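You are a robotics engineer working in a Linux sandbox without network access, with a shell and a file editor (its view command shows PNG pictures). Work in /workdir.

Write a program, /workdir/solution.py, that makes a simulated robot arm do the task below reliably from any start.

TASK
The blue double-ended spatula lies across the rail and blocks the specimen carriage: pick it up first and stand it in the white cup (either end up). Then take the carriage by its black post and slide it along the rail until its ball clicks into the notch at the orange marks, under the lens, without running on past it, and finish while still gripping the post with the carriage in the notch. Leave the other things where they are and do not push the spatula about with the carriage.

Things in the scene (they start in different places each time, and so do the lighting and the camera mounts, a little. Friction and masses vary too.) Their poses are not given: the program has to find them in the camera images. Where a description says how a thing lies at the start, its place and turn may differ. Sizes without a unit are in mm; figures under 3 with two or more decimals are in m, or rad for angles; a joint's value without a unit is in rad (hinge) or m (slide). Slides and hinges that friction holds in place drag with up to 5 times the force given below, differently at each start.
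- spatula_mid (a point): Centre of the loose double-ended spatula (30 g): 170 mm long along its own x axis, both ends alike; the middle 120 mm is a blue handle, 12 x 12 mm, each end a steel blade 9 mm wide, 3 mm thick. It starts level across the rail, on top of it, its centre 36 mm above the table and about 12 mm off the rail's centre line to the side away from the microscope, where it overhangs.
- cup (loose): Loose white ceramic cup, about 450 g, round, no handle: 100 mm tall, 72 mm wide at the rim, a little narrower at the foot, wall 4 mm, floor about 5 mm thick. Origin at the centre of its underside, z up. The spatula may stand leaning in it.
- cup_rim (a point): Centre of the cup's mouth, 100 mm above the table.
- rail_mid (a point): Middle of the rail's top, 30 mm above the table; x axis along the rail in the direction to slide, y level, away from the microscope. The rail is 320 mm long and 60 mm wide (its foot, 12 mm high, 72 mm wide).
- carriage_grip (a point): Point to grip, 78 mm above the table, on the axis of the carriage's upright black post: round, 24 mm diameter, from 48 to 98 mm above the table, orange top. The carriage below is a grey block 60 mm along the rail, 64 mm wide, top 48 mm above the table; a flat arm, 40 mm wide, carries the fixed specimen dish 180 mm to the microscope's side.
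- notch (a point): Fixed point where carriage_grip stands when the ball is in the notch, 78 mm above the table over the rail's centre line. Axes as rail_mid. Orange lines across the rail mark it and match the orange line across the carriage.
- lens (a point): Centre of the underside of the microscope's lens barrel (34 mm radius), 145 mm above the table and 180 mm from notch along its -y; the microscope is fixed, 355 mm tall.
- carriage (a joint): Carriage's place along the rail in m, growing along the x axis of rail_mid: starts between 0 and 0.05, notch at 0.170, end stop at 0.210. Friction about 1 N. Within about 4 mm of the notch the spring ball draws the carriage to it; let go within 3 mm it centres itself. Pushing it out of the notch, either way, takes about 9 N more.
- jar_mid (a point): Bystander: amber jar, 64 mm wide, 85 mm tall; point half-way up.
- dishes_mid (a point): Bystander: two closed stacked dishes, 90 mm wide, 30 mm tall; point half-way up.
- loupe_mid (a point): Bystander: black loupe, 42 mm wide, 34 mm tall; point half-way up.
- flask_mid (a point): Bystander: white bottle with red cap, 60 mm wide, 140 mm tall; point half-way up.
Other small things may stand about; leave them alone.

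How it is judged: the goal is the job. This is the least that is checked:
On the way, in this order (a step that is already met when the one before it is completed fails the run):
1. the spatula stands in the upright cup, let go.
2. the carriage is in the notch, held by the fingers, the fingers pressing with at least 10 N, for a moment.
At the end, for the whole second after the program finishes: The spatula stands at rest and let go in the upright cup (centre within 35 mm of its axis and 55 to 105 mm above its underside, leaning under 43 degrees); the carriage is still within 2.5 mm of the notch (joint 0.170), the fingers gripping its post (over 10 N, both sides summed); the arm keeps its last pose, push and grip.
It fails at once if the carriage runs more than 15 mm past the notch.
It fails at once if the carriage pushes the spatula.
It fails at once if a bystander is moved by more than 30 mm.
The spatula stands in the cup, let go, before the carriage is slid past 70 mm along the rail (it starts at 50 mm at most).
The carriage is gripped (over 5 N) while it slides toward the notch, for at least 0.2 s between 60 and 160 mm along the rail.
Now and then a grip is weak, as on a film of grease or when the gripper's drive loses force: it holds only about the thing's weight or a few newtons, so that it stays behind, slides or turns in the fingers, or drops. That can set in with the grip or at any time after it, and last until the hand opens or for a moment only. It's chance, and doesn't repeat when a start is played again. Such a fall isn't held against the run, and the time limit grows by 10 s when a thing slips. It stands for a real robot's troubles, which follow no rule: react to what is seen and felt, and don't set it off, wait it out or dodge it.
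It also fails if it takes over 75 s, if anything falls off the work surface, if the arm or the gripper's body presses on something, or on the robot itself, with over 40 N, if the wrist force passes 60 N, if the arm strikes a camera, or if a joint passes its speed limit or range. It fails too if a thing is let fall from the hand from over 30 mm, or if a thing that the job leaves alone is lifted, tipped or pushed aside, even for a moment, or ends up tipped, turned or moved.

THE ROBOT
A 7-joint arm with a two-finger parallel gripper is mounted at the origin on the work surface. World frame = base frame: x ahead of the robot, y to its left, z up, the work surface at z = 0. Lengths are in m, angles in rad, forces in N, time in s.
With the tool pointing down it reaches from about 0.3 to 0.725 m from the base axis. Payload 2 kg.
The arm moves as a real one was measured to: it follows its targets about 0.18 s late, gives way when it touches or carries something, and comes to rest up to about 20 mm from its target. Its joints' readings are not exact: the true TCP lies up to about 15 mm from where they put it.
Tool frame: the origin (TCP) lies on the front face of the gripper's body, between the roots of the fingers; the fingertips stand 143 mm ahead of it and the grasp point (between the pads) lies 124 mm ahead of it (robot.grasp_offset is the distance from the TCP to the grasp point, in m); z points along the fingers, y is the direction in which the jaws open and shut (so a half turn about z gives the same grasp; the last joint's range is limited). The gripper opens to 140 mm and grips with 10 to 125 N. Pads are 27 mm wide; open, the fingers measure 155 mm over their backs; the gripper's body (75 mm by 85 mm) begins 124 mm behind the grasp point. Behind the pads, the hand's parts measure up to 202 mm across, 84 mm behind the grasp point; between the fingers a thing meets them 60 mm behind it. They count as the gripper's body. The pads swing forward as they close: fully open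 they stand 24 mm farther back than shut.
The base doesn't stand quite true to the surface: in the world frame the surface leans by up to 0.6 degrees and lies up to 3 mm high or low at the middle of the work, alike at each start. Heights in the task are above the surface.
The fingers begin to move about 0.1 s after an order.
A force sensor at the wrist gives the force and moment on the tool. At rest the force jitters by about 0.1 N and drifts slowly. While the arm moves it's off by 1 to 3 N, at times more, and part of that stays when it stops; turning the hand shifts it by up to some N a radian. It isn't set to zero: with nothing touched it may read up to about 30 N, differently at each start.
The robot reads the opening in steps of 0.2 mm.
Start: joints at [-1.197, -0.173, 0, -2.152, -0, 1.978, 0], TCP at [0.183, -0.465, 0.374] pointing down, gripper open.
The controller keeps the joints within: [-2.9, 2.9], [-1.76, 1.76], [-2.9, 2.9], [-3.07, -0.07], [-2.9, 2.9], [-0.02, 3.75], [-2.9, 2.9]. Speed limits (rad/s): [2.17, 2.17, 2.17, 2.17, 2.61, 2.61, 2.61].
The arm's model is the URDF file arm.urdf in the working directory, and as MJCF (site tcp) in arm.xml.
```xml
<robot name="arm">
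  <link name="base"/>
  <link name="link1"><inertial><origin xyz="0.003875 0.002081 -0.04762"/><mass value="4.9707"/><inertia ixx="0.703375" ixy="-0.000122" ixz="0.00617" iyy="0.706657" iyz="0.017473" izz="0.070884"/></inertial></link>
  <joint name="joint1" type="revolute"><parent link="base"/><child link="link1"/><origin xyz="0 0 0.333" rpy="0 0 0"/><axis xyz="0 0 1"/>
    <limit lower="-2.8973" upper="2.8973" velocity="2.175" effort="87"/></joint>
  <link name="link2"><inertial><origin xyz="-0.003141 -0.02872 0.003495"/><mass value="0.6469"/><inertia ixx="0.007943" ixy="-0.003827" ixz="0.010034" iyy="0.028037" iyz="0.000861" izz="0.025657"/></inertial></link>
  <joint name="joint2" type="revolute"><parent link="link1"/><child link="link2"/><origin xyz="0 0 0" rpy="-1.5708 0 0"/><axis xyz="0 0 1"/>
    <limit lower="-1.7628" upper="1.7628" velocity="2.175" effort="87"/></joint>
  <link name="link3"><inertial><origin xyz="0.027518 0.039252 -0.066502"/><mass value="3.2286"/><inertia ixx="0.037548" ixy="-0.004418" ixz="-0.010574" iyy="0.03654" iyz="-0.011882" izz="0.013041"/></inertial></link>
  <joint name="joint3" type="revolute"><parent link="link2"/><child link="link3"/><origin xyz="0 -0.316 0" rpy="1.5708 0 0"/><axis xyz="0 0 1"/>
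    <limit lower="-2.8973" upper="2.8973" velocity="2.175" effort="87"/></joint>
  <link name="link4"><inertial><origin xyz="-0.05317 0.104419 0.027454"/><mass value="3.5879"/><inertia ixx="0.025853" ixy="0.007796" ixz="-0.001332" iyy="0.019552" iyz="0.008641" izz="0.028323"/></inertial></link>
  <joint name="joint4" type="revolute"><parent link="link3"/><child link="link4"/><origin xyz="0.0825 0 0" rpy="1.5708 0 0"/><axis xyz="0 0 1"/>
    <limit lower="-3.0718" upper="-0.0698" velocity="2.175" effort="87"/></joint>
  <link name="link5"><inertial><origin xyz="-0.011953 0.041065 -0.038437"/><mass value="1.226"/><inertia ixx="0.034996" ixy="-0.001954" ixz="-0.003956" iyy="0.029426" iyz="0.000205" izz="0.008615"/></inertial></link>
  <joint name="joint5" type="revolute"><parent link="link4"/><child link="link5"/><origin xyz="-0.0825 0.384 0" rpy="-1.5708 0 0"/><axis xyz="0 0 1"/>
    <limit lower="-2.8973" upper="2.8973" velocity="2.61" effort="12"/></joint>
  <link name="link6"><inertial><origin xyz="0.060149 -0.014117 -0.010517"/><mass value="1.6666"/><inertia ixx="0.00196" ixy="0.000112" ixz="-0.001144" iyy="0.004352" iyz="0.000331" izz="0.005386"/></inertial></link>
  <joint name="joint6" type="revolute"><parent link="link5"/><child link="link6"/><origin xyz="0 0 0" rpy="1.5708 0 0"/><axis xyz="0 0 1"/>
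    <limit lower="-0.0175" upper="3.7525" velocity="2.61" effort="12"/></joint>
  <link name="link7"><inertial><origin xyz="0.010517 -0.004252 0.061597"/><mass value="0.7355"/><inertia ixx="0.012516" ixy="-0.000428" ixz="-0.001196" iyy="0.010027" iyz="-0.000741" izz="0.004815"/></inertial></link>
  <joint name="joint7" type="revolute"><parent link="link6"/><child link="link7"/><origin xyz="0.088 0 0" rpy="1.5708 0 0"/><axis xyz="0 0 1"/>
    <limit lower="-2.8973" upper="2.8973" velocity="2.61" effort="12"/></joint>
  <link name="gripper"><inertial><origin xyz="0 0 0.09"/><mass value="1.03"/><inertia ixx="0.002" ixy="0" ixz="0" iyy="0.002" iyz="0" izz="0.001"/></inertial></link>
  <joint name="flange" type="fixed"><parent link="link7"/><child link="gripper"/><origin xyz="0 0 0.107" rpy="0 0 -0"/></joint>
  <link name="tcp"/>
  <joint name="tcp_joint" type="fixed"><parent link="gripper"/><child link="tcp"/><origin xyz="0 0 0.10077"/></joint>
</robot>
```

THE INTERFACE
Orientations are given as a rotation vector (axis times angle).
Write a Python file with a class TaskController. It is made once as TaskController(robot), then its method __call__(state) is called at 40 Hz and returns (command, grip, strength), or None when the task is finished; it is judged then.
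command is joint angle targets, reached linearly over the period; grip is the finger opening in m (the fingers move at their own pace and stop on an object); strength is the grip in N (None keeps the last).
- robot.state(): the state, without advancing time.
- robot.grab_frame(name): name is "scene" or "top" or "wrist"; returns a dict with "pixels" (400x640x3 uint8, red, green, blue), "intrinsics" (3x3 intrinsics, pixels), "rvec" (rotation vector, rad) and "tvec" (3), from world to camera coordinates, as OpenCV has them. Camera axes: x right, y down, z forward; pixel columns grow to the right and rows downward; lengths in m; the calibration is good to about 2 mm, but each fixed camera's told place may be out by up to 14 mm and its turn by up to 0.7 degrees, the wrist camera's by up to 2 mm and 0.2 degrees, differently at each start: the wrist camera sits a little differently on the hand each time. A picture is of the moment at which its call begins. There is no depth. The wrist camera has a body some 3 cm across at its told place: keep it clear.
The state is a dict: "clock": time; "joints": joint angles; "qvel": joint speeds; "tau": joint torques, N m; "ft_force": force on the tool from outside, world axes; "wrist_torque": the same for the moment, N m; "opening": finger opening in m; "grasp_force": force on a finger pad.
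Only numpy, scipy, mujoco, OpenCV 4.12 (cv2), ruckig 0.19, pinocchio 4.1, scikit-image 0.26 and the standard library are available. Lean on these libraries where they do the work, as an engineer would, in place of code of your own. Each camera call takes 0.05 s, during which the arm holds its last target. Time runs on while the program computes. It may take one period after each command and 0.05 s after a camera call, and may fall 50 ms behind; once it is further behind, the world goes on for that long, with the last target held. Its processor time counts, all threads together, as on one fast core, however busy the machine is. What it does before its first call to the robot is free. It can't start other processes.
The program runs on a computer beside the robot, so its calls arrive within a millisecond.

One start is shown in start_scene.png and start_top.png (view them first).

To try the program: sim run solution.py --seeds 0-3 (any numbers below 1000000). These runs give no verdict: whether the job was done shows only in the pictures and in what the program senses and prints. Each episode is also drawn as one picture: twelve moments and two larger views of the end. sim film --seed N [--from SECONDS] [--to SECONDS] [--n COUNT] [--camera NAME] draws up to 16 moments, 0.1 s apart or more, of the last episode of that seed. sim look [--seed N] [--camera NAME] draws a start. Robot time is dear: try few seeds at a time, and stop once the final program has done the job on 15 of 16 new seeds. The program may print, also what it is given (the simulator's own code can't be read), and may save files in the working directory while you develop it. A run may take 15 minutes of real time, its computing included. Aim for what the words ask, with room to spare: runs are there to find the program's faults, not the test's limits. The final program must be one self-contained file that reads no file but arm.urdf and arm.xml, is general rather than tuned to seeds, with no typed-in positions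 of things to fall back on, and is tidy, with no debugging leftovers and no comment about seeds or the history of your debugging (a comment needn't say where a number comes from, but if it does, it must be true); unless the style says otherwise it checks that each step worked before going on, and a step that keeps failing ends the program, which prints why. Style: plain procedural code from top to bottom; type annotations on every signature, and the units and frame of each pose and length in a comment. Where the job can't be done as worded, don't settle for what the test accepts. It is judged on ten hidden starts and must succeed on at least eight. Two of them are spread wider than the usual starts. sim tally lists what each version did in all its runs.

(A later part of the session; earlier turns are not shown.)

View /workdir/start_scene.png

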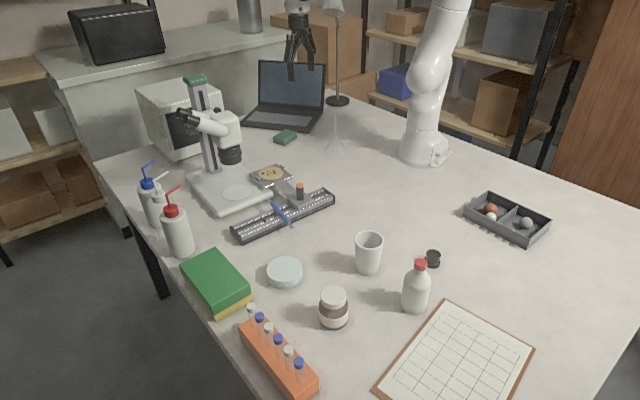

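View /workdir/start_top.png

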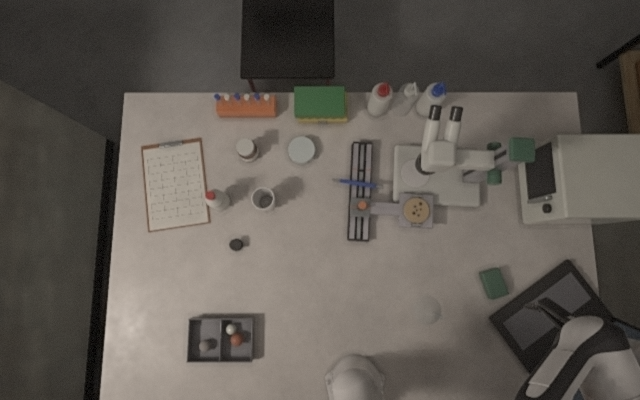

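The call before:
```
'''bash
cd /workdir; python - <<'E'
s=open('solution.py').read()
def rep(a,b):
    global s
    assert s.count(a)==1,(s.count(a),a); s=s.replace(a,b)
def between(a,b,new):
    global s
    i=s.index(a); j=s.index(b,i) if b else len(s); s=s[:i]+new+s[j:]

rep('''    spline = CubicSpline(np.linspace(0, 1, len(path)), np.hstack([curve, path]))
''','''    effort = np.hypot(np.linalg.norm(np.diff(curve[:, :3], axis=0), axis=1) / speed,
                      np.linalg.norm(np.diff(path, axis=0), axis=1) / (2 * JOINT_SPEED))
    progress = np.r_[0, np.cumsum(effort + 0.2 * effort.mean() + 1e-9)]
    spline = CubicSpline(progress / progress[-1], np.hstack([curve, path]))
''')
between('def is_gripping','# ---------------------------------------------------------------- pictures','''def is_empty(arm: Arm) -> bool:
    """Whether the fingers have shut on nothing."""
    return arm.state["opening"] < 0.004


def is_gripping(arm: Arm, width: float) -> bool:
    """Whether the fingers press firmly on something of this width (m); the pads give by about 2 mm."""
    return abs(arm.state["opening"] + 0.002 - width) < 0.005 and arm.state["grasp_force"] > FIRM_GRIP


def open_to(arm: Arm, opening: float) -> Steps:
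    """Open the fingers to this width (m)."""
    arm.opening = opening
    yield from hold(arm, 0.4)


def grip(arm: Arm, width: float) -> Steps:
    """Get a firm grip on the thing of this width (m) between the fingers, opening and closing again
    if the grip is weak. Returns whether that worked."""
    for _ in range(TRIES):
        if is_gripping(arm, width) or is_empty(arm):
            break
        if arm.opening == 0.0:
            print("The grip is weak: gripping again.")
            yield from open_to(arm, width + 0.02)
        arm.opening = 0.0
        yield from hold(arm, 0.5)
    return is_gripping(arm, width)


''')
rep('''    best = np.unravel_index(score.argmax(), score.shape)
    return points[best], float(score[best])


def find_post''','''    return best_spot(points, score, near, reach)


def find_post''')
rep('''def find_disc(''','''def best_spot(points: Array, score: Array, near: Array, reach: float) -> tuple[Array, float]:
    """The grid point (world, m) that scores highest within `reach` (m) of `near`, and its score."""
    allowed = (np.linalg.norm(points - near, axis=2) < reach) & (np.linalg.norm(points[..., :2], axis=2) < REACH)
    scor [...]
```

View /workdir/m.png

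```text
0 cup( -95,387) b35 d4 hd  60 tip 30 cup 0.92/106 rail 0.92/ 89 hov 0.93/ 89 gr 0.88/ 10 carry 0.80/ 23 ins 0.72/ 10 back 0.72/ 10 look 0.74/ 96 post 0.73/ 35 notch 0.73/ 25 0.09s
1 cup(-229,226) b35 d4 hd  45 tip 30 cup 0.92/123 rail 1.06/ 88 hov 0.83/ 80 gr 0.82/ 10 carry 0.67/ 23 ins 0.57/ 10 back 0.56/ 10 look 0.56/ 96 post 0.87/ 35 notch 0.87/ 14 0.18s
2 cup( -36,397) b35 d4 hd  90 tip 30 cup 0.57/ 81 rail 0.74/ 78 hov 0.98/ 81 gr 1.08/ 10 carry 0.97/ 23 ins 0.80/ 10 back 0.80/ 10 look 0.36/ 96 post -1.35/ 35 notch -1.35/ 25 0.11s
3 cup(-158,133) b35 d4 hd  75 tip 30 cup 0.92/123 rail 0.97/ 83 hov 0.98/ 83 gr 1.09/ 10 carry 0.80/ 23 ins 0.59/ 10 back 0.59/ 10 look 0.71/ 87 post 0.83/ 34 notch 0.81/ 25 0.09s
4 cup(  33,167) b25 d4 hd  45 tip 30 cup 0.92/123 rail 0.87/ 84 hov 0.87/ 42 gr 0.80/  5 carry 0.65/ 15 ins 0.63/  9 back 0.63/  9 look 0.64/ 65 post 0.62/ 35 notch 0.62/ 25 0.15s
5 cup(-163,216) b35 d4 hd  75 tip 30 cup 0.92/123 rail 0.96/ 91 hov 0.97/ 90 gr 1.01/ 10 carry 0.78/ 23 ins 0.59/ 10 back 0.59/ 10 look 0.70/ 96 post 0.82/ 35 notch 0.81/ 25 0.09s
6 cup(-100,280) b35 d4 hd  60 tip 30 cup 0.92/123 rail 0.99/ 92 hov 0.99/ 92 gr 1.01/ 10 carry 0.91/ 23 ins 0.79/ 10 back 0.79/ 10 look 0.92/ 96 post 0.83/ 34 notch 0.82/ 25 0.09s
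7 cup( -61,207) b35 d4 hd  60 tip 30 cup 0.92/123 rail 0.91/ 90 hov 0.91/ 61 gr 1.14/ 10 carry 0.89/ 23 ins 0.75/ 10 back 0.75/ 10 look 0.83/ 57 post 0.60/ 35 notch 0.60/ 15 0.11s
8 cup(  31,316) b35 d4 hd  75 tip 30 cup 0.92/123 rail 0.83/ 92 hov 0.83/ 92 gr 0.85/ 10 carry 0.88/ 23 ins 0.72/ 10 back 0.72/ 10 look 0.82/ 96 post 0.62/ 34 notch 0.62/ 25 0.06s
9 FAIL the spatula lies out of reach cup(  -9,349) [0.601  0.4078 0.1   ] ['cup -1.00/ 83', 'rail -1.28/ 71']
10 cup(  18,262) b35 d4 hd  75 tip 30 cup 0.92/123 rail 0.92/ 88 hov 0.92/ 88 gr 0.95/ 10 carry 0.97/ 23 ins 0.75/ 10 back 0.75/ 10 look 0.85/ 91 post 0.68/ 35 notch 0.68/ 24 0.12s
11 cup( -40,209) b35 d4 hd  60 tip 30 cup 0.92/116 rail 0.93/ 89 hov 0.93/ 60 gr 1.07/ 10 carry 0.90/ 23 ins 0.77/ 10 back 0.77/ 10 look 0.87/ 64 post 0.65/ 35 notch 0.65/ 25 0.11s
12 cup( -63,299) b35 d4 hd  60 tip 30 cup 0.92/ 97 rail 0.97/ 89 hov 0.97/ 89 gr 1.10/ 10 carry 0.91/ 23 ins 0.80/ 10 back 0.80/ 10 look 0.93/ 96 post 0.82/ 35 notch 0.81/ 25 0.11s
13 cup( -44,231) b35 d4 hd  75 tip 30 cup 0.92/123 rail 0.85/ 89 hov 0.85/ 75 gr 0.97/ 10 carry 0.90/ 23 ins 0.66/ 10 back 0.66/ 10 look 0.77/ 68 post 0.60/ 35 notch 0.60/ 24 0.11s
14 cup(-112,214) b35 d4 hd  75 tip 30 cup 0.92/123 rail 0.94/ 89 hov 0.94/ 80 gr 0.94/ 10 carry 0.80/ 23 ins 0.59/ 10 back 0.59/ 10 look 0.71/ 85 post 0.75/ 35 notch 0.75/ 25 0.10s
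15 cup( -41,166) b25 d4 hd  45 tip 30 cup 0.92/110 rail 0.97/ 81 hov 0.97/ 42 gr 1.01/  5 carry 0.65/ 14 ins 0.65/  9 back 0.65/  9 look 0.72/ 79 post 0.81/ 35 notch 0.80/ 21 0.08s
16 cup(-182,388) b35 d4 hd  45 tip 30 cup 0.92/ 94 rail 0.95/ 90 hov 0.95/ 90 gr 1.00/ 10 carry 0.63/ 23 ins 0.56/ 10 back 0.53/ 10 look 0.53/ 96 post 0.76/ 35 notch 0.76/ 25 0.09s
17 cup( -20,217) b35 d4 hd  60 tip 30 cup 0.92/123 rail 0.95/ 90 hov 0.95/ 67 gr 1.05/ 10 carry 0.92/ 23 ins 0.80/ 10 back 0.80/ 10 look 0.92/ 59 post 0.69/ 35 notch 0.69/ 11 0.07s
18 cup(-179,148) b35 d4 hd  45 tip 30 cup 0.92/ 81 rail 1.03/ 73 hov 0.51/ 84 gr 0.51/ 10 carry 0.66/ 23 ins 0.56/ 10 back 0.56/ 10 look 0.58/ 96 post 0.84/ 34 notch 0.84/  5 0.09s
19 cup(-141,310) b35 d4 hd  60 tip 30 cup 0.92/123 rail 0.96/ 91 hov 0.96/ 91 gr 0.99/ 10 carry 0.75/ 23 ins 0.67/ 10 back 0.67/ 10 look 0.70/ 96 post 0.80/ 34 notch 0.80/ 25 0.12s
20 cup(  53,272) b35 d4 hd  75 tip 30 cup 0.92/ 87 rail 0.98/ 87 hov 0.98/ 82 gr 0.96/ 10 carry 0.99/ 23 ins 0.84/ 10 back 0.84/ 10 look 0.93/ 93 post 0.84/ 35 notch 0.82/ 25 0.11s
21 cup(  20,368) b35 d4 hd  60 tip 30 cup 0.92/119 rail 0.88/ 77 hov 0.88/ 89 gr 0.96/ 10 carry 0.93/ 23 ins 0.81/ 10 back 0.81/ 10 look 0.94/ 85 post 0.64/ 35 notch 0.64/ 25 0.14s
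22 cup(  43,233) b35 d4 hd  75 tip 30 cup 0.92/123 rail 0.98/ 90 hov 0.98/ 77 gr 1.04/ 10 carry 1.04/ 23 ins 0.84/ 10 back 0.84/ 10 look 0.93/ 62 post 0.83/ 35 notch 0.81/ 25 0.10s
23 FAIL there is no room for the fingers where the spatula lies cup(-138,252) [0.6052 0.2051 0.1   ] ['cup 0.92/122', 'rail 1.00/ 31']
24 cup(  13,397) b35 d4 hd  60 tip 30 cup 0.89/ 83 rail 0.88/ 83 hov 0.88/ 89 gr 0.98/ 10 carry 0.93/ 23 ins 0.81/ 10 back 0.81/ 10 look 0.86/ 96 post 0.63/ 35 notch 0.63/ 25 0.10s
25 cup( -88,298) b35 d4 hd  45 tip 30 cup 0.63/ 91 rail 0.78/ 88 hov 0.91/ 88 gr 0.89/ 10 carry 0.67/ 23 ins 0.57/ 10 back 0.57/ 10 look 0.55/ 96 post 0.55/ 35 notch 0.83/ 12 0.09s
26 cup( -23,260) b35 d4 hd  90 tip 30 cup 0.92/123 rail 0.87/ 92 hov 0.84/ 87 gr 0.74/ 10 carry 0.73/ 23 ins 0.54/ 10 back 0.54/ 10 look 0.62/ 91 post 0.73/ 34 notch 0.73/ 25 0.09s
27 cup( -51,304) b35 d4 hd  60 tip 30 cup 0.92/100 rail 0.94/ 90 hov 0.94/ 90 gr 1.04/ 10 carry 0.91/ 23 ins 0.79/ 10 back 0.79/ 10 look 0.92/ 96 post 0.68/ 35 notch 0.68/ 25 0.10s
28 cup( -47,264) b35 d4 hd  75 tip 30 cup 0.77/ 81 rail 0.88/ 77 hov 0.96/ 88 gr 1.00/ 10 carry 1.03/ 23 ins 0.83/ 10 back 0.83/ 10 look 0.73/ 82 post 0.71/ 35 notch 0.71/ -1 0.14s
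29 cup(-133,385) b35 d4 hd  45 tip 30 cup 0.92/ 81 rail 1.00/ 78 hov 1.00/ 85 gr 1.08/ 10 carry 0.66/ 23 ins 0.56/ 10 back 0.56/ 10 look 0.67/ 96 post 0.84/ 35 notch 0.83/ 25 0.15s
30 cup(-112,175) b35 d4 hd  75 tip 30 cup 0.92/123 rail 0.92/ 85 hov 0.94/ 62 gr 0.95/  7 carry 0.78/ 21 ins 0.59/ 10 back 0.59/ 10 look 0.70/ 78 post 0.73/ 35 notch 0.73/ 25 0.09s
31 cup(-166,232) b30 d4 hd  45 tip 30 cup 0.92/123 rail 1.08/ 87 hov 0.53/ 84 gr 0.53/ 10 carry 0.65/ 22 ins 0.58/  9 back 0.58/  9 look 0.68/ 93 post 0.88/ 35 notch 0.88/  8 0.09s
32 cup(  56,286) b35 d4 hd  75 tip 30 cup 0.92/ 82 rail 0.83/ 82 hov 0.83/ 84 gr 0.87/ 10 carry 0.90/ 23 ins 0.73/ 10 back 0.73/ 10 look 0.83/ 96 post 0.61/ 35 notch 0.61/ 25 0.10s
33 cup( -36,331) b35 d4 hd  75 tip 30 cup 0.92/ 97 rail 0.84/ 92 hov 0.84/ 90 gr 0.80/ 10 carry 0.83/ 23 ins 0.63/ 10 back 0.63/ 10 look 0.74/ 96 post 0.66/ 34 notch 0.66/ 25 0.10s
34 cup(-335,146) b35 d4 hd  45 tip 30 cup 0.92/123 rail 0.98/ 90 hov 0.39/ 90 gr 0.39/ 10 carry 0.39/ 23 ins 0.30/ 10 back 0.28/ 10 look 0.29/ 96 post 0.85/ 35 notch 0.84/  4 0.20s
35 cup(-195,342) b35 d4 hd  45 tip 30 cup 0.92/ 82 rail 1.00/ 82 hov 1.00/ 90 gr 0.98/ 10 carry 0.66/ 23 ins 0.56/ 10 back 0.56/ 10 look 0.68/ 96 post 0.84/ 34 notch 0.83/ 20 0.19s
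36 cup(-123,255) b35 d4 hd  75 tip 30 cup 0.92/123 rail 0.96/ 91 hov 0.96/ 91 gr 0.98/ 10 carry 0.88/ 23 ins 0.64/ 10 back 0.64/ 10 look 0.75/ 96 post 0.80/ 35 notch 0.80/ 25 0.18s
37 cup( -21,271) b35 d4 hd  75 tip 30 cup 0.92/120 rail 0.86/ 90 hov 0.86/ 90 gr 0.90/ 10 carry 0.91/ 23 ins 0.68/ 10 back 0.68/ 10 look 0.79/ 96 post 0.65/ 35 notch 0.65/ 25 0.12s
38 cup( 103,213) b35 d4 hd  75 tip 30 cup 0.92/123 rail 0.76/ 89 hov 0.76/ 76 gr 0.93/ 10 carry 0.96/ 23 ins 0.80/ 10 back 0.80/ 10 look 0.89/ 54 post 0.53/ 35 notch 0.53/ 25 0.05s
39 cup(-110,118) b20 d4 hd  60 tip 30 cup 0.92/123 rail 0.96/ 72 hov 0.96/ 51 gr 0.89/  6 carry 0.65/ 13 ins 0.45/  9 back 0.45/  9 look 0.61/ 75 post 0.76/ 34 notch 0.76/ 23 0.05s
40 cup(-165,172) b35 d4 hd  90 tip 30 cup 0.71/123 rail 0.71/ 89 hov 0.93/ 89 gr 0.88/ 10 carry 0.66/ 23 ins 0.44/ 10 back 0.44/ 10 look 0.54/ 87 post 0.73/ 35 notch 0.73/ 25 0.07s
41 cup(-264,107) b35 d4 hd  60 tip 30 cup 0.91/123 rail 0.91/ 88 hov 0.83/ 80 gr 0.82/ 10 carry 0.53/ 23 ins 0.44/ 10 back 0.44/ 10 look 0.49/ 96 post 0.87/ 35 notch 0.87/ 14 0.22s
42 cup(  15,169) b25 d4 hd  45 tip 30 cup 0.92/123 rail 0.98/ 82 hov 0.98/ 44 gr 0.93/  7 carry 0.65/ 16 ins 0.64/  9 back 0.64/  9 look 0.72/ 62 post 0.83/ 35 notch 0.81/ 25 0.17s
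43 cup(-269,192) b35 d4 hd  60 tip 30 cup 0.76/123 rail 0.76/ 92 hov 0.98/ 92 gr 1.09/ 10 carry 0.42/ 23 ins 0.32/ 10 back 0.32/ 10 look 0.38/ 96 post 0.82/ 34 notch 0.81/ 25 0.19s
44 cup(-257,196) b35 d4 hd  75 tip 30 cup 0.54/123 rail 0.54/ 90 hov 0.87/ 89 gr 0.94/ 10 carry 0.40/ 23 ins 0.29/ 10 back 0.29/ 10 look 0.40/ 96 post 0.60/ 35 notch 0.62/ 25 0.14s
45 cup(-201,182) b35 d4 hd  75 tip 30 cup 0.80/123 rail 0.80/ 91 hov 0.97/ 90 gr 1.01/ 10 carry 0.65/ 23 ins 0.55/ 10 back 0.55/ 10 look 0.65/ 96 post 0.82/ 35 notch 0.81/ 25 0.11s
46 cup( -59,197) b35 d4 hd  60 tip 30 cup 0.92/123 rail 0.99/ 87 hov 0.99/ 55 gr 1.01/ 10 carry 0.91/ 23 ins 0.79/ 10 back 0.79/ 10 look 0.93/ 73 post 0.83/ 34 notch 0.82/ 25 0.06s
47 cup(-105,135) b20 d4 hd  45 tip 30 cup 0.92/123 rail 0.91/ 72 hov 0.91/ 55 gr 0.89/  8 carry 0.47/ 17 ins 0.43/  9 back 0.37/  9 look 0.37/ 87 post 0.60/ 35 notch 0.60/ 15 0.09s
48 cup( -18,176) b25 d4 hd  60 tip 30 cup 0.92/123 rail 0.83/ 82 hov 0.83/ 50 gr 0.72/ 11 carry 0.70/ 21 ins 0.55/  9 back 0.55/  9 look 0.66/ 69 post 0.62/ 34 notch 0.62/ 25 0.06s
49 cup(-120,170) b35 d4 hd  45 tip 30 cup 0.92/100 rail 0.93/ 83 hov 0.93/ 65 gr 1.15/  9 carry 0.55/ 22 ins 0.48/ 10 back 0.45/ 10 look 0.45/ 96 post 0.60/ 34 notch 0.60/ 10 0.06s
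50 cup( -16,177) b30 d4 hd  60 tip 30 cup 0.92/123 rail 0.92/ 84 hov 0.92/ 46 gr 0.88/  4 carry 0.88/ 18 ins 0.71/  9 back 0.71/  9 look 0.82/ 63 post 0.68/ 35 notch 0.68/ 24 0.10s
51 cup(-118,178) b35 d4 hd  60 tip 30 cup 0.92/123 rail 0.93/ 84 hov 0.93/ 66 gr 1.07/ 10 carry 0.68/ 23 ins 0.60/ 10 back 0.60/ 10 look 0.63/ 96 post 0.65/ 35 notch 0.65/ 25 0.11s
52 cup(-149,160) b35 d4 hd  75 tip 30 cup 0.92/123 rail 0.97/ 86 hov 0.97/ 81 gr 1.10/ 10 carry 0.84/ 23 ins 0.61/ 10 back 0.61/ 10 look 0.72/ 77 post 0.82/ 35 notch 0.81/ 25 0.12s
53 cup(  77,155) b20 d4 hd -45 tip 30 cup 0.92/123 rail 0.85/ 89 hov 0.85/ 50 gr 0.76/  8 carry 0.58/ 16 ins 0.58/  9 back 0.58/  9 look 0.11/ 87 post 0.60/ 35 notch 0.60/ 24 0.07s
54 cup(-130,205) b35 d4 hd  75 tip 30 cup 0.91/123 rail 0.90/ 89 hov 0.94/ 84 gr 0.94/ 10 carry 0.74/ 23 ins 0.58/ 10 back 0.58/ 10 look 0.70/ 93 post 0.75/ 35 notch 0.75/ 25 0.08s
55 cup(-144,165) b35 d4 hd  60 tip 30 cup 0.92/119 rail 0.97/ 85 hov 0.97/ 79 gr 1.04/ 10 carry 0.74/ 23 ins 0.66/ 10 back 0.66/ 10 look 0.68/ 96 post 0.81/ 35 notch 0.80/ 21 0.06s
56 cup(-138,167) b35 d4 hd  75 tip 30 cup 0.92/123 rail 0.94/ 84 hov 0.95/ 75 gr 1.00/ 10 carry 0.79/ 23 ins 0.59/ 10 back 0.59/ 10 look 0.71/ 96 post 0.76/ 35 notch 0.76/ 25 0.08s
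57 cup(  77,145) b15 d4 hd -45 tip 30 cup 0.66/ 93 rail 0.83/ 90 hov 0.95/ 45 gr 0.88/  5 carry 0.59/ 14 ins 0.55/ 10 back 0.55/ 10 look 0.11/ 83 post 0.66/ 35 notch 0.69/ 11 0.07s
58 cup(-247,198) b35 d4 hd  45 tip 30 cup 0.92/ 90 rail 1.03/ 64 hov 0.51/ 84 gr 0.51/ 10 carry 0.65/ 23 ins 0.57/ 10 back 0.54/ 10 look 0.54/ 90 post 0.84/ 34 notch 0.84/  5 0.05s
59 cup(-211,139) b35 d4 hd  75 tip 30 cup 0.71/123 rail 0.71/ 91 hov 0.96/ 91 gr 0.99/ 10 carry 0.58/ 23 ins 0.49/ 10 back 0.49/ 10 look 0.59/ 96 post 0.77/ 34 notch 0.80/ 25 0.14s
60 cup(-250,127) b35 d4 hd  90 tip 30 cup 0.58/123 rail 0.58/ 90 hov 0.98/ 82 gr 0.96/ 10 carry 0.63/ 23 ins 0.40/ 10 back 0.40/ 10 look 0.49/ 96 post 0.64/ 35 notch 0.82/ 25 0.05s
61 cup(-193,147) b35 d4 hd  75 tip 30 cup 0.66/123 rail 0.66/ 89 hov 0.88/ 89 gr 0.96/ 10 carry 0.53/ 23 ins 0.44/ 10 back 0.44/ 10 look 0.54/ 96 post 0.64/ 35 notch 0.64/ 25 0.15s
62 FAIL there is no room for the fingers where the spatula lies cup( -44,112) [0.5832 0.0742 0.1   ] ['cup 0.92/123', 'rail 0.98/ 71']
63 FAIL there is no room for the fingers where the spatula lies cup(-229,142) [0.4729 0.1518 0.1   ] ['cup 0.92/122', 'rail 1.00/ 31']
64 cup(  92,171) b30 d4 hd  45 tip 30 cup 0.92/123 rail 0.88/ 89 hov 0.88/ 59 gr 0.90/  4 carry 0.65/ 21 ins 0.58/  9 back 0.58/  9 look 0.68/ 49 post 0.63/ 35 notch 0.63/ 25 0.10s
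65 cup(-104,157) b25 d4 hd  45 tip 30 cup 0.92/123 rail 1.01/ 80 hov 1.01/ 65 gr 1.03/  8 carry 0.65/ 21 ins 0.63/  9 back 0.63/  9 look 0.66/ 90 post 0.84/ 35 notch 0.83/ 12 0.10s
66 cup( 118,170) b35 d4 hd  60 tip 30 cup 0.92/123 rail 0.89/ 92 hov 0.84/ 64 gr 0.74/  8 carry 0.77/ 21 ins 0.80/ 10 back 0.80/ 10 look 0.94/ 58 post 0.73/ 34 notch 0.73/ 25 0.05s
67 cup( -91,206) b35 d4 hd  60 tip 30 cup 0.92/123 rail 0.94/ 89 hov 0.94/ 68 gr 1.04/ 10 carry 0.77/ 23 ins 0.68/ 10 back 0.68/ 10 look 0.71/ 92 post 0.68/ 35 notch 0.68/ 25 0.06s
68 cup( -76,185) b30 d4 hd  45 tip 30 cup 0.92/ 95 rail 0.96/ 86 hov 0.96/ 60 gr 1.08/ 10 carry 0.64/ 22 ins 0.58/  9 back 0.58/  9 look 0.68/ 49 post 0.71/ 35 notch 0.71/ -1 0.06s
69 cup(  16,148) b10 d4 hd -45 tip 30 cup 0.92/123 rail 1.00/ 77 hov 0.99/ 36 gr 0.78/  8 carry 0.52/ 15 ins 0.40/ 10 back 0.40/ 10 look -0.04/ 80 post 0.84/ 35 notch 0.83/ 25 0.05s
70 FAIL there is no room for the fingers where the spatula lies cup(  67,104) [0.6432 0.1355 0.1   ] ['cup 0.92/123', 'rail 0.94/ 82']
71 cup(-179,155) b30 d4 hd  45 tip 30 cup 0.92/123 rail 1.08/ 87 hov 0.53/ 84 gr 0.53/ 10 carry 0.64/ 22 ins 0.58/  9 back 0.58/  9 look 0.63/ 93 post 0.88/ 35 notch 0.88/  8 0.05s
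72 cup(  90,190) b35 d4 hd  60 tip 30 cup 0.92/123 rail 0.83/ 89 hov 0.83/ 59 gr 0.87/  9 carry 0.90/ 22 ins 0.79/ 10 back 0.79/ 10 look 0.93/ 52 post 0.61/ 35 notch 0.61/ 25 0.06s
73 cup( -60,131) b10 d16 hd  75 tip 30 cup 0.86/123 rail 0.83/ 71 hov 0.83/ 37 gr 0.60/ -0 carry 0.55/  5 ins 0.30/ 15 back 0.30/ 15 look 0.41/ 59 post 0.66/ 34 notch 0.66/ 25 0.10s
74 cup(-259,170) b35 d4 hd  45 tip 30 cup 0.92/123 rail 1.03/ 90 hov 0.39/ 90 gr 0.39/ 10 carry 0.57/ 23 ins 0.50/ 10 back 0.47/ 10 look 0.47/ 96 post 0.85/ 35 notch 0.84/  4 0.05s
75 cup(-264,181) b35 d4 hd  60 tip 30 cup 0.91/123 rail 0.91/ 92 hov 1.00/ 90 gr 0.98/ 10 carry 0.53/ 23 ins 0.44/ 10 back 0.44/ 10 look 0.48/ 96 post 0.84/ 34 notch 0.83/ 20 0.05s
76 cup( -70,185) b30 d4 hd  75 tip 30 cup 0.92/123 rail 0.96/ 86 hov 0.96/ 59 gr 0.91/ 10 carry 0.89/ 22 ins 0.65/  9 back 0.65/  9 look 0.75/ 56 post 0.80/ 35 notch 0.80/ 25 0.23s
77 cup(-244,204) b35 d4 hd  75 tip 30 cup 0.54/123 rail 0.54/ 90 hov 0.86/ 90 gr 0.90/ 10 carry 0.43/ 23 ins 0.32/ 10 back 0.32/ 10 look 0.44/ 96 post 0.61/ 35 notch 0.65/ 25 0.15s
78 cup(-244,195) b35 d4 hd  75 tip 30 cup 0.54/123 rail 0.54/ 89 hov 0.76/ 89 gr 0.93/ 10 carry 0.41/ 23 ins 0.29/ 10 back 0.29/ 10 look 0.42/ 96 post 0.53/ 35 notch 0.53/ 25 0.07s
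79 cup(-102,140) b20 d4 hd  60 tip 30 cup 0.92/123 rail 0.96/ 75 hov 0.96/ 55 gr 0.89/  8 carry 0.70/ 17 ins 0.47/  9 back 0.47/  9 look 0.62/ 63 post 0.76/ 34 notch 0.76/ 23 0.07s
80 cup( -51,450) b35 d4 hd  75 tip 30 cup 0.92/ 84 rail 0.93/ 79 hov 0.93/ 89 gr 0.88/ 10 carry 0.91/ 23 ins 0.74/ 10 back 0.74/ 10 look 0.84/ 69 post 0.73/ 35 notch 0.73/ 25 0.07s
81 cup(-176,195) b35 d4 hd  60 tip 30 cup 0.92/123 rail 1.06/ 88 hov 0.83/ 80 gr 0.82/ 10 carry 0.85/ 23 ins 0.75/ 10 back 0.75/ 10 look 0.82/ 96 post 0.87/ 35 notch 0.87/ 14 0.07s
82 cup(-182,422) b35 d4 hd  60 tip 30 cup 0.92/ 82 rail 0.98/ 75 hov 0.98/ 81 gr 1.08/ 10 carry 0.90/ 23 ins 0.79/ 10 back 0.79/ 10 look 0.86/ 75 post 0.83/ 35 notch 0.81/ 25 0.07s
83 cup(-158,147) b35 d4 hd  75 tip 30 cup 0.92/123 rail 0.98/ 85 hov 0.98/ 85 gr 1.09/ 10 carry 0.81/ 23 ins 0.60/ 10 back 0.60/ 10 look 0.71/ 88 post 0.83/ 34 notch 0.81/ 25 0.05s
84 cup( -54,313) b35 d4 hd  60 tip 30 cup 0.92/123 rail 0.87/ 90 hov 0.87/ 89 gr 0.94/ 10 carry 0.84/ 23 ins 0.74/ 10 back 0.74/ 10 look 0.78/ 96 post 0.62/ 35 notch 0.62/ 25 0.06s
85 cup( -51,393) b35 d4 hd 105 tip 30 cup 0.92/ 81 rail 0.97/ 74 hov 0.97/ 90 gr 1.01/ 10 carry 0.81/ 23 ins 0.66/  6 back 0.66/  6 look 0.66/ 59 post 0.82/ 35 notch 0.81/ 25 0.06s
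86 cup(-109,206) b35 d4 hd  60 tip 30 cup 0.92/123 rail 0.99/ 88 hov 0.99/ 75 gr 1.01/ 10 carry 0.90/ 23 ins 0.76/ 10 back 0.76/ 10 look 0.86/ 96 post 0.83/ 34 notch 0.82/ 25 0.09s
87 FAIL the spatula lies out of reach cup(-126,447) [0.5081 0.4896 0.1   ] ['cup -1.00/100', 'rail -1.30/ 68']
88 cup( -38,301) b35 d4 hd  75 tip 30 cup 0.92/123 rail 0.83/ 92 hov 0.83/ 92 gr 0.85/ 10 carry 0.88/ 23 ins 0.64/ 10 back 0.64/ 10 look 0.75/ 96 post 0.62/ 34 notch 0.62/ 25 0.06s
89 cup(-213,407) b35 d4 hd -75 tip 30 cup 0.90/123 rail 0.93/ 58 hov 0.93/ 91 gr 1.15/ 10 carry 0.97/ 23 ins 0.76/ 10 back 0.76/ 10 look 0.67/ 96 post 0.60/ 34 notch 0.60/ 10 0.06s
90 FAIL there is no room for the fingers where the spatula lies cup(  51,118) [0.642  0.0492 0.1   ] ['cup 0.92/123', 'rail 0.92/ 84']
91 cup(  54,252) b35 d4 hd  60 tip 30 cup 0.87/106 rail 0.93/ 91 hov 0.93/ 90 gr 1.07/ 10 carry 0.94/ 23 ins 0.82/ 10 back 0.82/ 10 look 0.85/ 81 post 0.65/ 35 notch 0.65/ 25 0.13s
92 cup(-128,106) b35 d4 hd  75 tip 30 cup 0.92/123 rail 0.97/ 73 hov 0.97/ 61 gr 1.10/  5 carry 0.85/ 19 ins 0.61/ 10 back 0.61/ 10 look 0.73/ 57 post 0.82/ 35 notch 0.81/ 25 0.06s
93 cup(   4,201) b35 d4 hd  60 tip 30 cup 0.92/123 rail 0.85/ 89 hov 0.85/ 59 gr 0.97/  9 carry 0.90/ 23 ins 0.77/ 10 back 0.77/ 10 look 0.87/ 61 post 0.60/ 35 notch 0.60/ 24 0.08s
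94 cup(-221,442) b35 d4 hd  45 tip 30 cup 0.86/123 rail 0.88/ 89 hov 0.94/ 86 gr 0.94/ 10 carry 0.55/ 23 ins 0.48/ 10 back 0.45/ 10 look 0.45/ 96 post 0.75/ 35 notch 0.75/ 25 0.14s
95 cup(-102,239) b35 d4 hd  60 tip 30 cup 0.92/ 81 rail 0.97/ 80 hov 0.97/ 90 gr 1.04/ 10 carry 0.90/ 23 ins 0.78/ 10 back 0.78/ 10 look 0.90/ 94 post 0.81/ 35 notch 0.80/ 21 0.13s
96 cup(-150,381) b35 d4 hd  60 tip 30 cup 0.92/ 83 rail 0.95/ 83 hov 0.95/ 90 gr 1.00/ 10 carry 0.85/ 23 ins 0.74/ 10 back 0.74/ 10 look 0.79/ 96 post 0.76/ 35 notch 0.76/ 25 0.07s
97 cup(-199,216) b35 d4 hd  45 tip 30 cup 0.92/ 93 rail 0.95/ 90 hov 0.95/ 90 gr 1.05/ 10 carry 0.56/ 23 ins 0.49/ 10 back 0.46/ 10 look 0.46/ 96 post 0.69/ 35 notch 0.69/ 11 0.06s
98 cup(  -9,153) b15 d4 hd -45 tip 30 cup 0.65/104 rail 0.80/ 77 hov 1.03/ 39 gr 1.03/  8 carry 0.60/ 14 ins 0.54/  8 back 0.54/  8 look 0.14/ 70 post 0.60/ 34 notch 0.84/  5 0.13s
99 cup(-205,359) b35 d4 hd  60 tip 30 cup 0.92/123 rail 0.95/ 91 hov 0.96/ 91 gr 0.99/ 10 carry 0.67/ 23 ins 0.59/ 10 back 0.59/ 10 look 0.62/ 96 post 0.80/ 34 notch 0.80/ 25 0.05s
100 cup(  85,244) b35 d4 hd  75 tip 30 cup 0.77/104 rail 0.89/ 90 hov 0.98/ 82 gr 0.96/ 10 carry 0.99/ 23 ins 0.88/ 10 back 0.88/ 10 look 0.74/ 72 post 0.74/ 35 notch 0.82/ 25 0.10s
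101 cup( -44,304) b35 d4 hd  45 tip 30 cup 0.92/ 81 rail 0.88/ 71 hov 0.88/ 89 gr 0.96/ 10 carry 0.66/ 23 ins 0.56/ 10 back 0.56/ 10 look 0.64/ 64 post 0.64/ 35 notch 0.64/ 25 0.10s
102 cup( -65,172) b25 d4 hd  60 tip 30 cup 0.92/123 rail 0.98/ 82 hov 0.98/ 54 gr 0.90/ 10 carry 0.84/ 20 ins 0.60/  9 back 0.60/  9 look 0.75/ 71 post 0.83/ 35 notch 0.81/ 25 0.05s
103 FAIL there is no room for the fingers where the spatula lies cup(-235,290) [0.5378 0.2852 0.1   ] ['cup 0.92/122', 'rail 1.00/ 31']
104 cup(-197,217) b35 d4 hd  60 tip 30 cup 0.77/123 rail 0.76/ 89 hov 0.88/ 89 gr 0.98/ 10 carry 0.43/ 23 ins 0.34/ 10 back 0.34/ 10 look 0.39/ 96 post 0.63/ 35 notch 0.63/ 25 0.06s
105 cup(-119,166) b35 d4 hd  60 tip 30 cup 0.92/123 rail 1.01/ 83 hov 0.91/ 63 gr 0.89/  6 carry 0.90/ 20 ins 0.77/ 10 back 0.77/ 10 look 0.87/ 68 post 0.84/ 35 notch 0.83/ 12 0.06s
106 cup(-116,134) b25 d4 hd  90 tip 30 cup 0.67/123 rail 0.67/ 77 hov 0.81/ 61 gr 0.63/  5 carry 0.60/ 19 ins 0.37/  9 back 0.37/  9 look 0.47/ 90 post 0.73/ 34 notch 0.73/ 25 0.06s
107 cup(-243,128) b35 d4 hd  75 tip 30 cup 0.62/123 rail 0.62/ 90 hov 0.94/ 90 gr 1.04/ 10 carry 0.48/ 23 ins 0.38/ 10 back 0.38/ 10 look 0.49/ 96 post 0.68/ 35 notch 0.68/ 25 0.05s
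108 cup( -44,135) b10 d14 hd -45 tip 30 cup 0.92/114 rail 0.96/ 73 hov 0.96/ 34 gr 0.84/  1 carry 0.55/  5 ins 0.33/ 14 back 0.33/ 14 look 0.09/ 84 post 0.71/ 35 notch 0.71/ -1 0.06s
109 FAIL the spatula lies out of reach cup( -35,395) [0.6499 0.327  0.1   ] ['cup -1.00/ 80', 'rail -1.00/ 79']
110 FAIL there is no room for the fingers where the spatula lies cup(  56,125) [0.6291 0.1556 0.1   ] ['cup 0.92/123', 'rail 0.94/ 81']
111 cup(-226,297) b30 d4 hd  45 tip 30 cup 0.92/ 85 rail 1.08/ 85 hov 0.53/ 84 gr 0.53/ 10 carry 0.65/ 22 ins 0.58/  9 back 0.58/  9 look 0.67/ 93 post 0.88/ 35 notch 0.88/  8 0.06s
112 cup(   4,152) b15 d4 hd  45 tip 30 cup 0.92/123 rail 0.83/ 77 hov 0.83/ 39 gr 0.63/  8 carry 0.54/ 14 ins 0.35/ 10 back 0.35/ 10 look 0.45/ 83 post 0.61/ 35 notch 0.61/ 25 0.06s
113 cup( 113,398) b35 d4 hd  90 tip 30 cup 0.92/ 81 rail 0.84/ 78 hov 0.84/ 90 gr 0.80/ 10 carry 0.83/ 23 ins 0.77/ 10 back 0.77/ 10 look 0.86/ 96 post 0.66/ 34 notch 0.66/ 25 0.05s
114 cup(-233,307) b35 d4 hd  60 tip 30 cup 0.92/ 81 rail 1.04/ 77 hov 0.39/ 90 gr 0.39/ 10 carry 0.77/ 23 ins 0.80/ 10 back 0.80/ 10 look 0.84/ 94 post 0.85/ 35 notch 0.84/  4 0.07s
115 cup(-241,243) b35 d4 hd  45 tip 30 cup 0.92/123 rail 1.00/ 92 hov 1.00/ 90 gr 0.98/ 10 carry 0.53/ 23 ins 0.45/ 10 back 0.42/ 10 look 0.43/ 96 post 0.84/ 34 notch 0.83/ 20 0.07s
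116 cup(-103,273) b35 d4 hd  75 tip 30 cup 0.92/123 rail 0.96/ 91 hov 0.96/ 91 gr 0.98/ 10 carry 0.90/ 23 ins 0.66/ 10 back 0.66/ 10 look 0.77/ 96 post 0.80/ 35 notch 0.80/ 25 0.08s
117 cup( -41,255) b35 d4 hd  75 tip 30 cup 0.92/123 rail 0.86/ 90 hov 0.86/ 90 gr 0.90/ 10 carry 0.89/ 23 ins 0.66/ 10 back 0.66/ 10 look 0.76/ 87 post 0.65/ 35 notch 0.65/ 25 0.07s
118 cup(  94,146) b20 d4 hd -45 tip 30 cup 0.92/123 rail 0.76/ 89 hov 0.76/ 53 gr 0.72/  8 carry 0.58/ 17 ins 0.57/  9 back 0.57/  9 look 0.10/ 87 post 0.53/ 35 notch 0.53/ 25 0.14s
119 cup(-133,461) b35 d4 hd  45 tip 30 cup 0.64/123 rail 0.76/ 74 hov 0.96/ 89 gr 1.12/ 10 carry 0.67/ 23 ins 0.57/ 10 back 0.57/ 10 look 0.51/ 96 post 0.51/ 34 notch 0.76/ 23 0.07s
```

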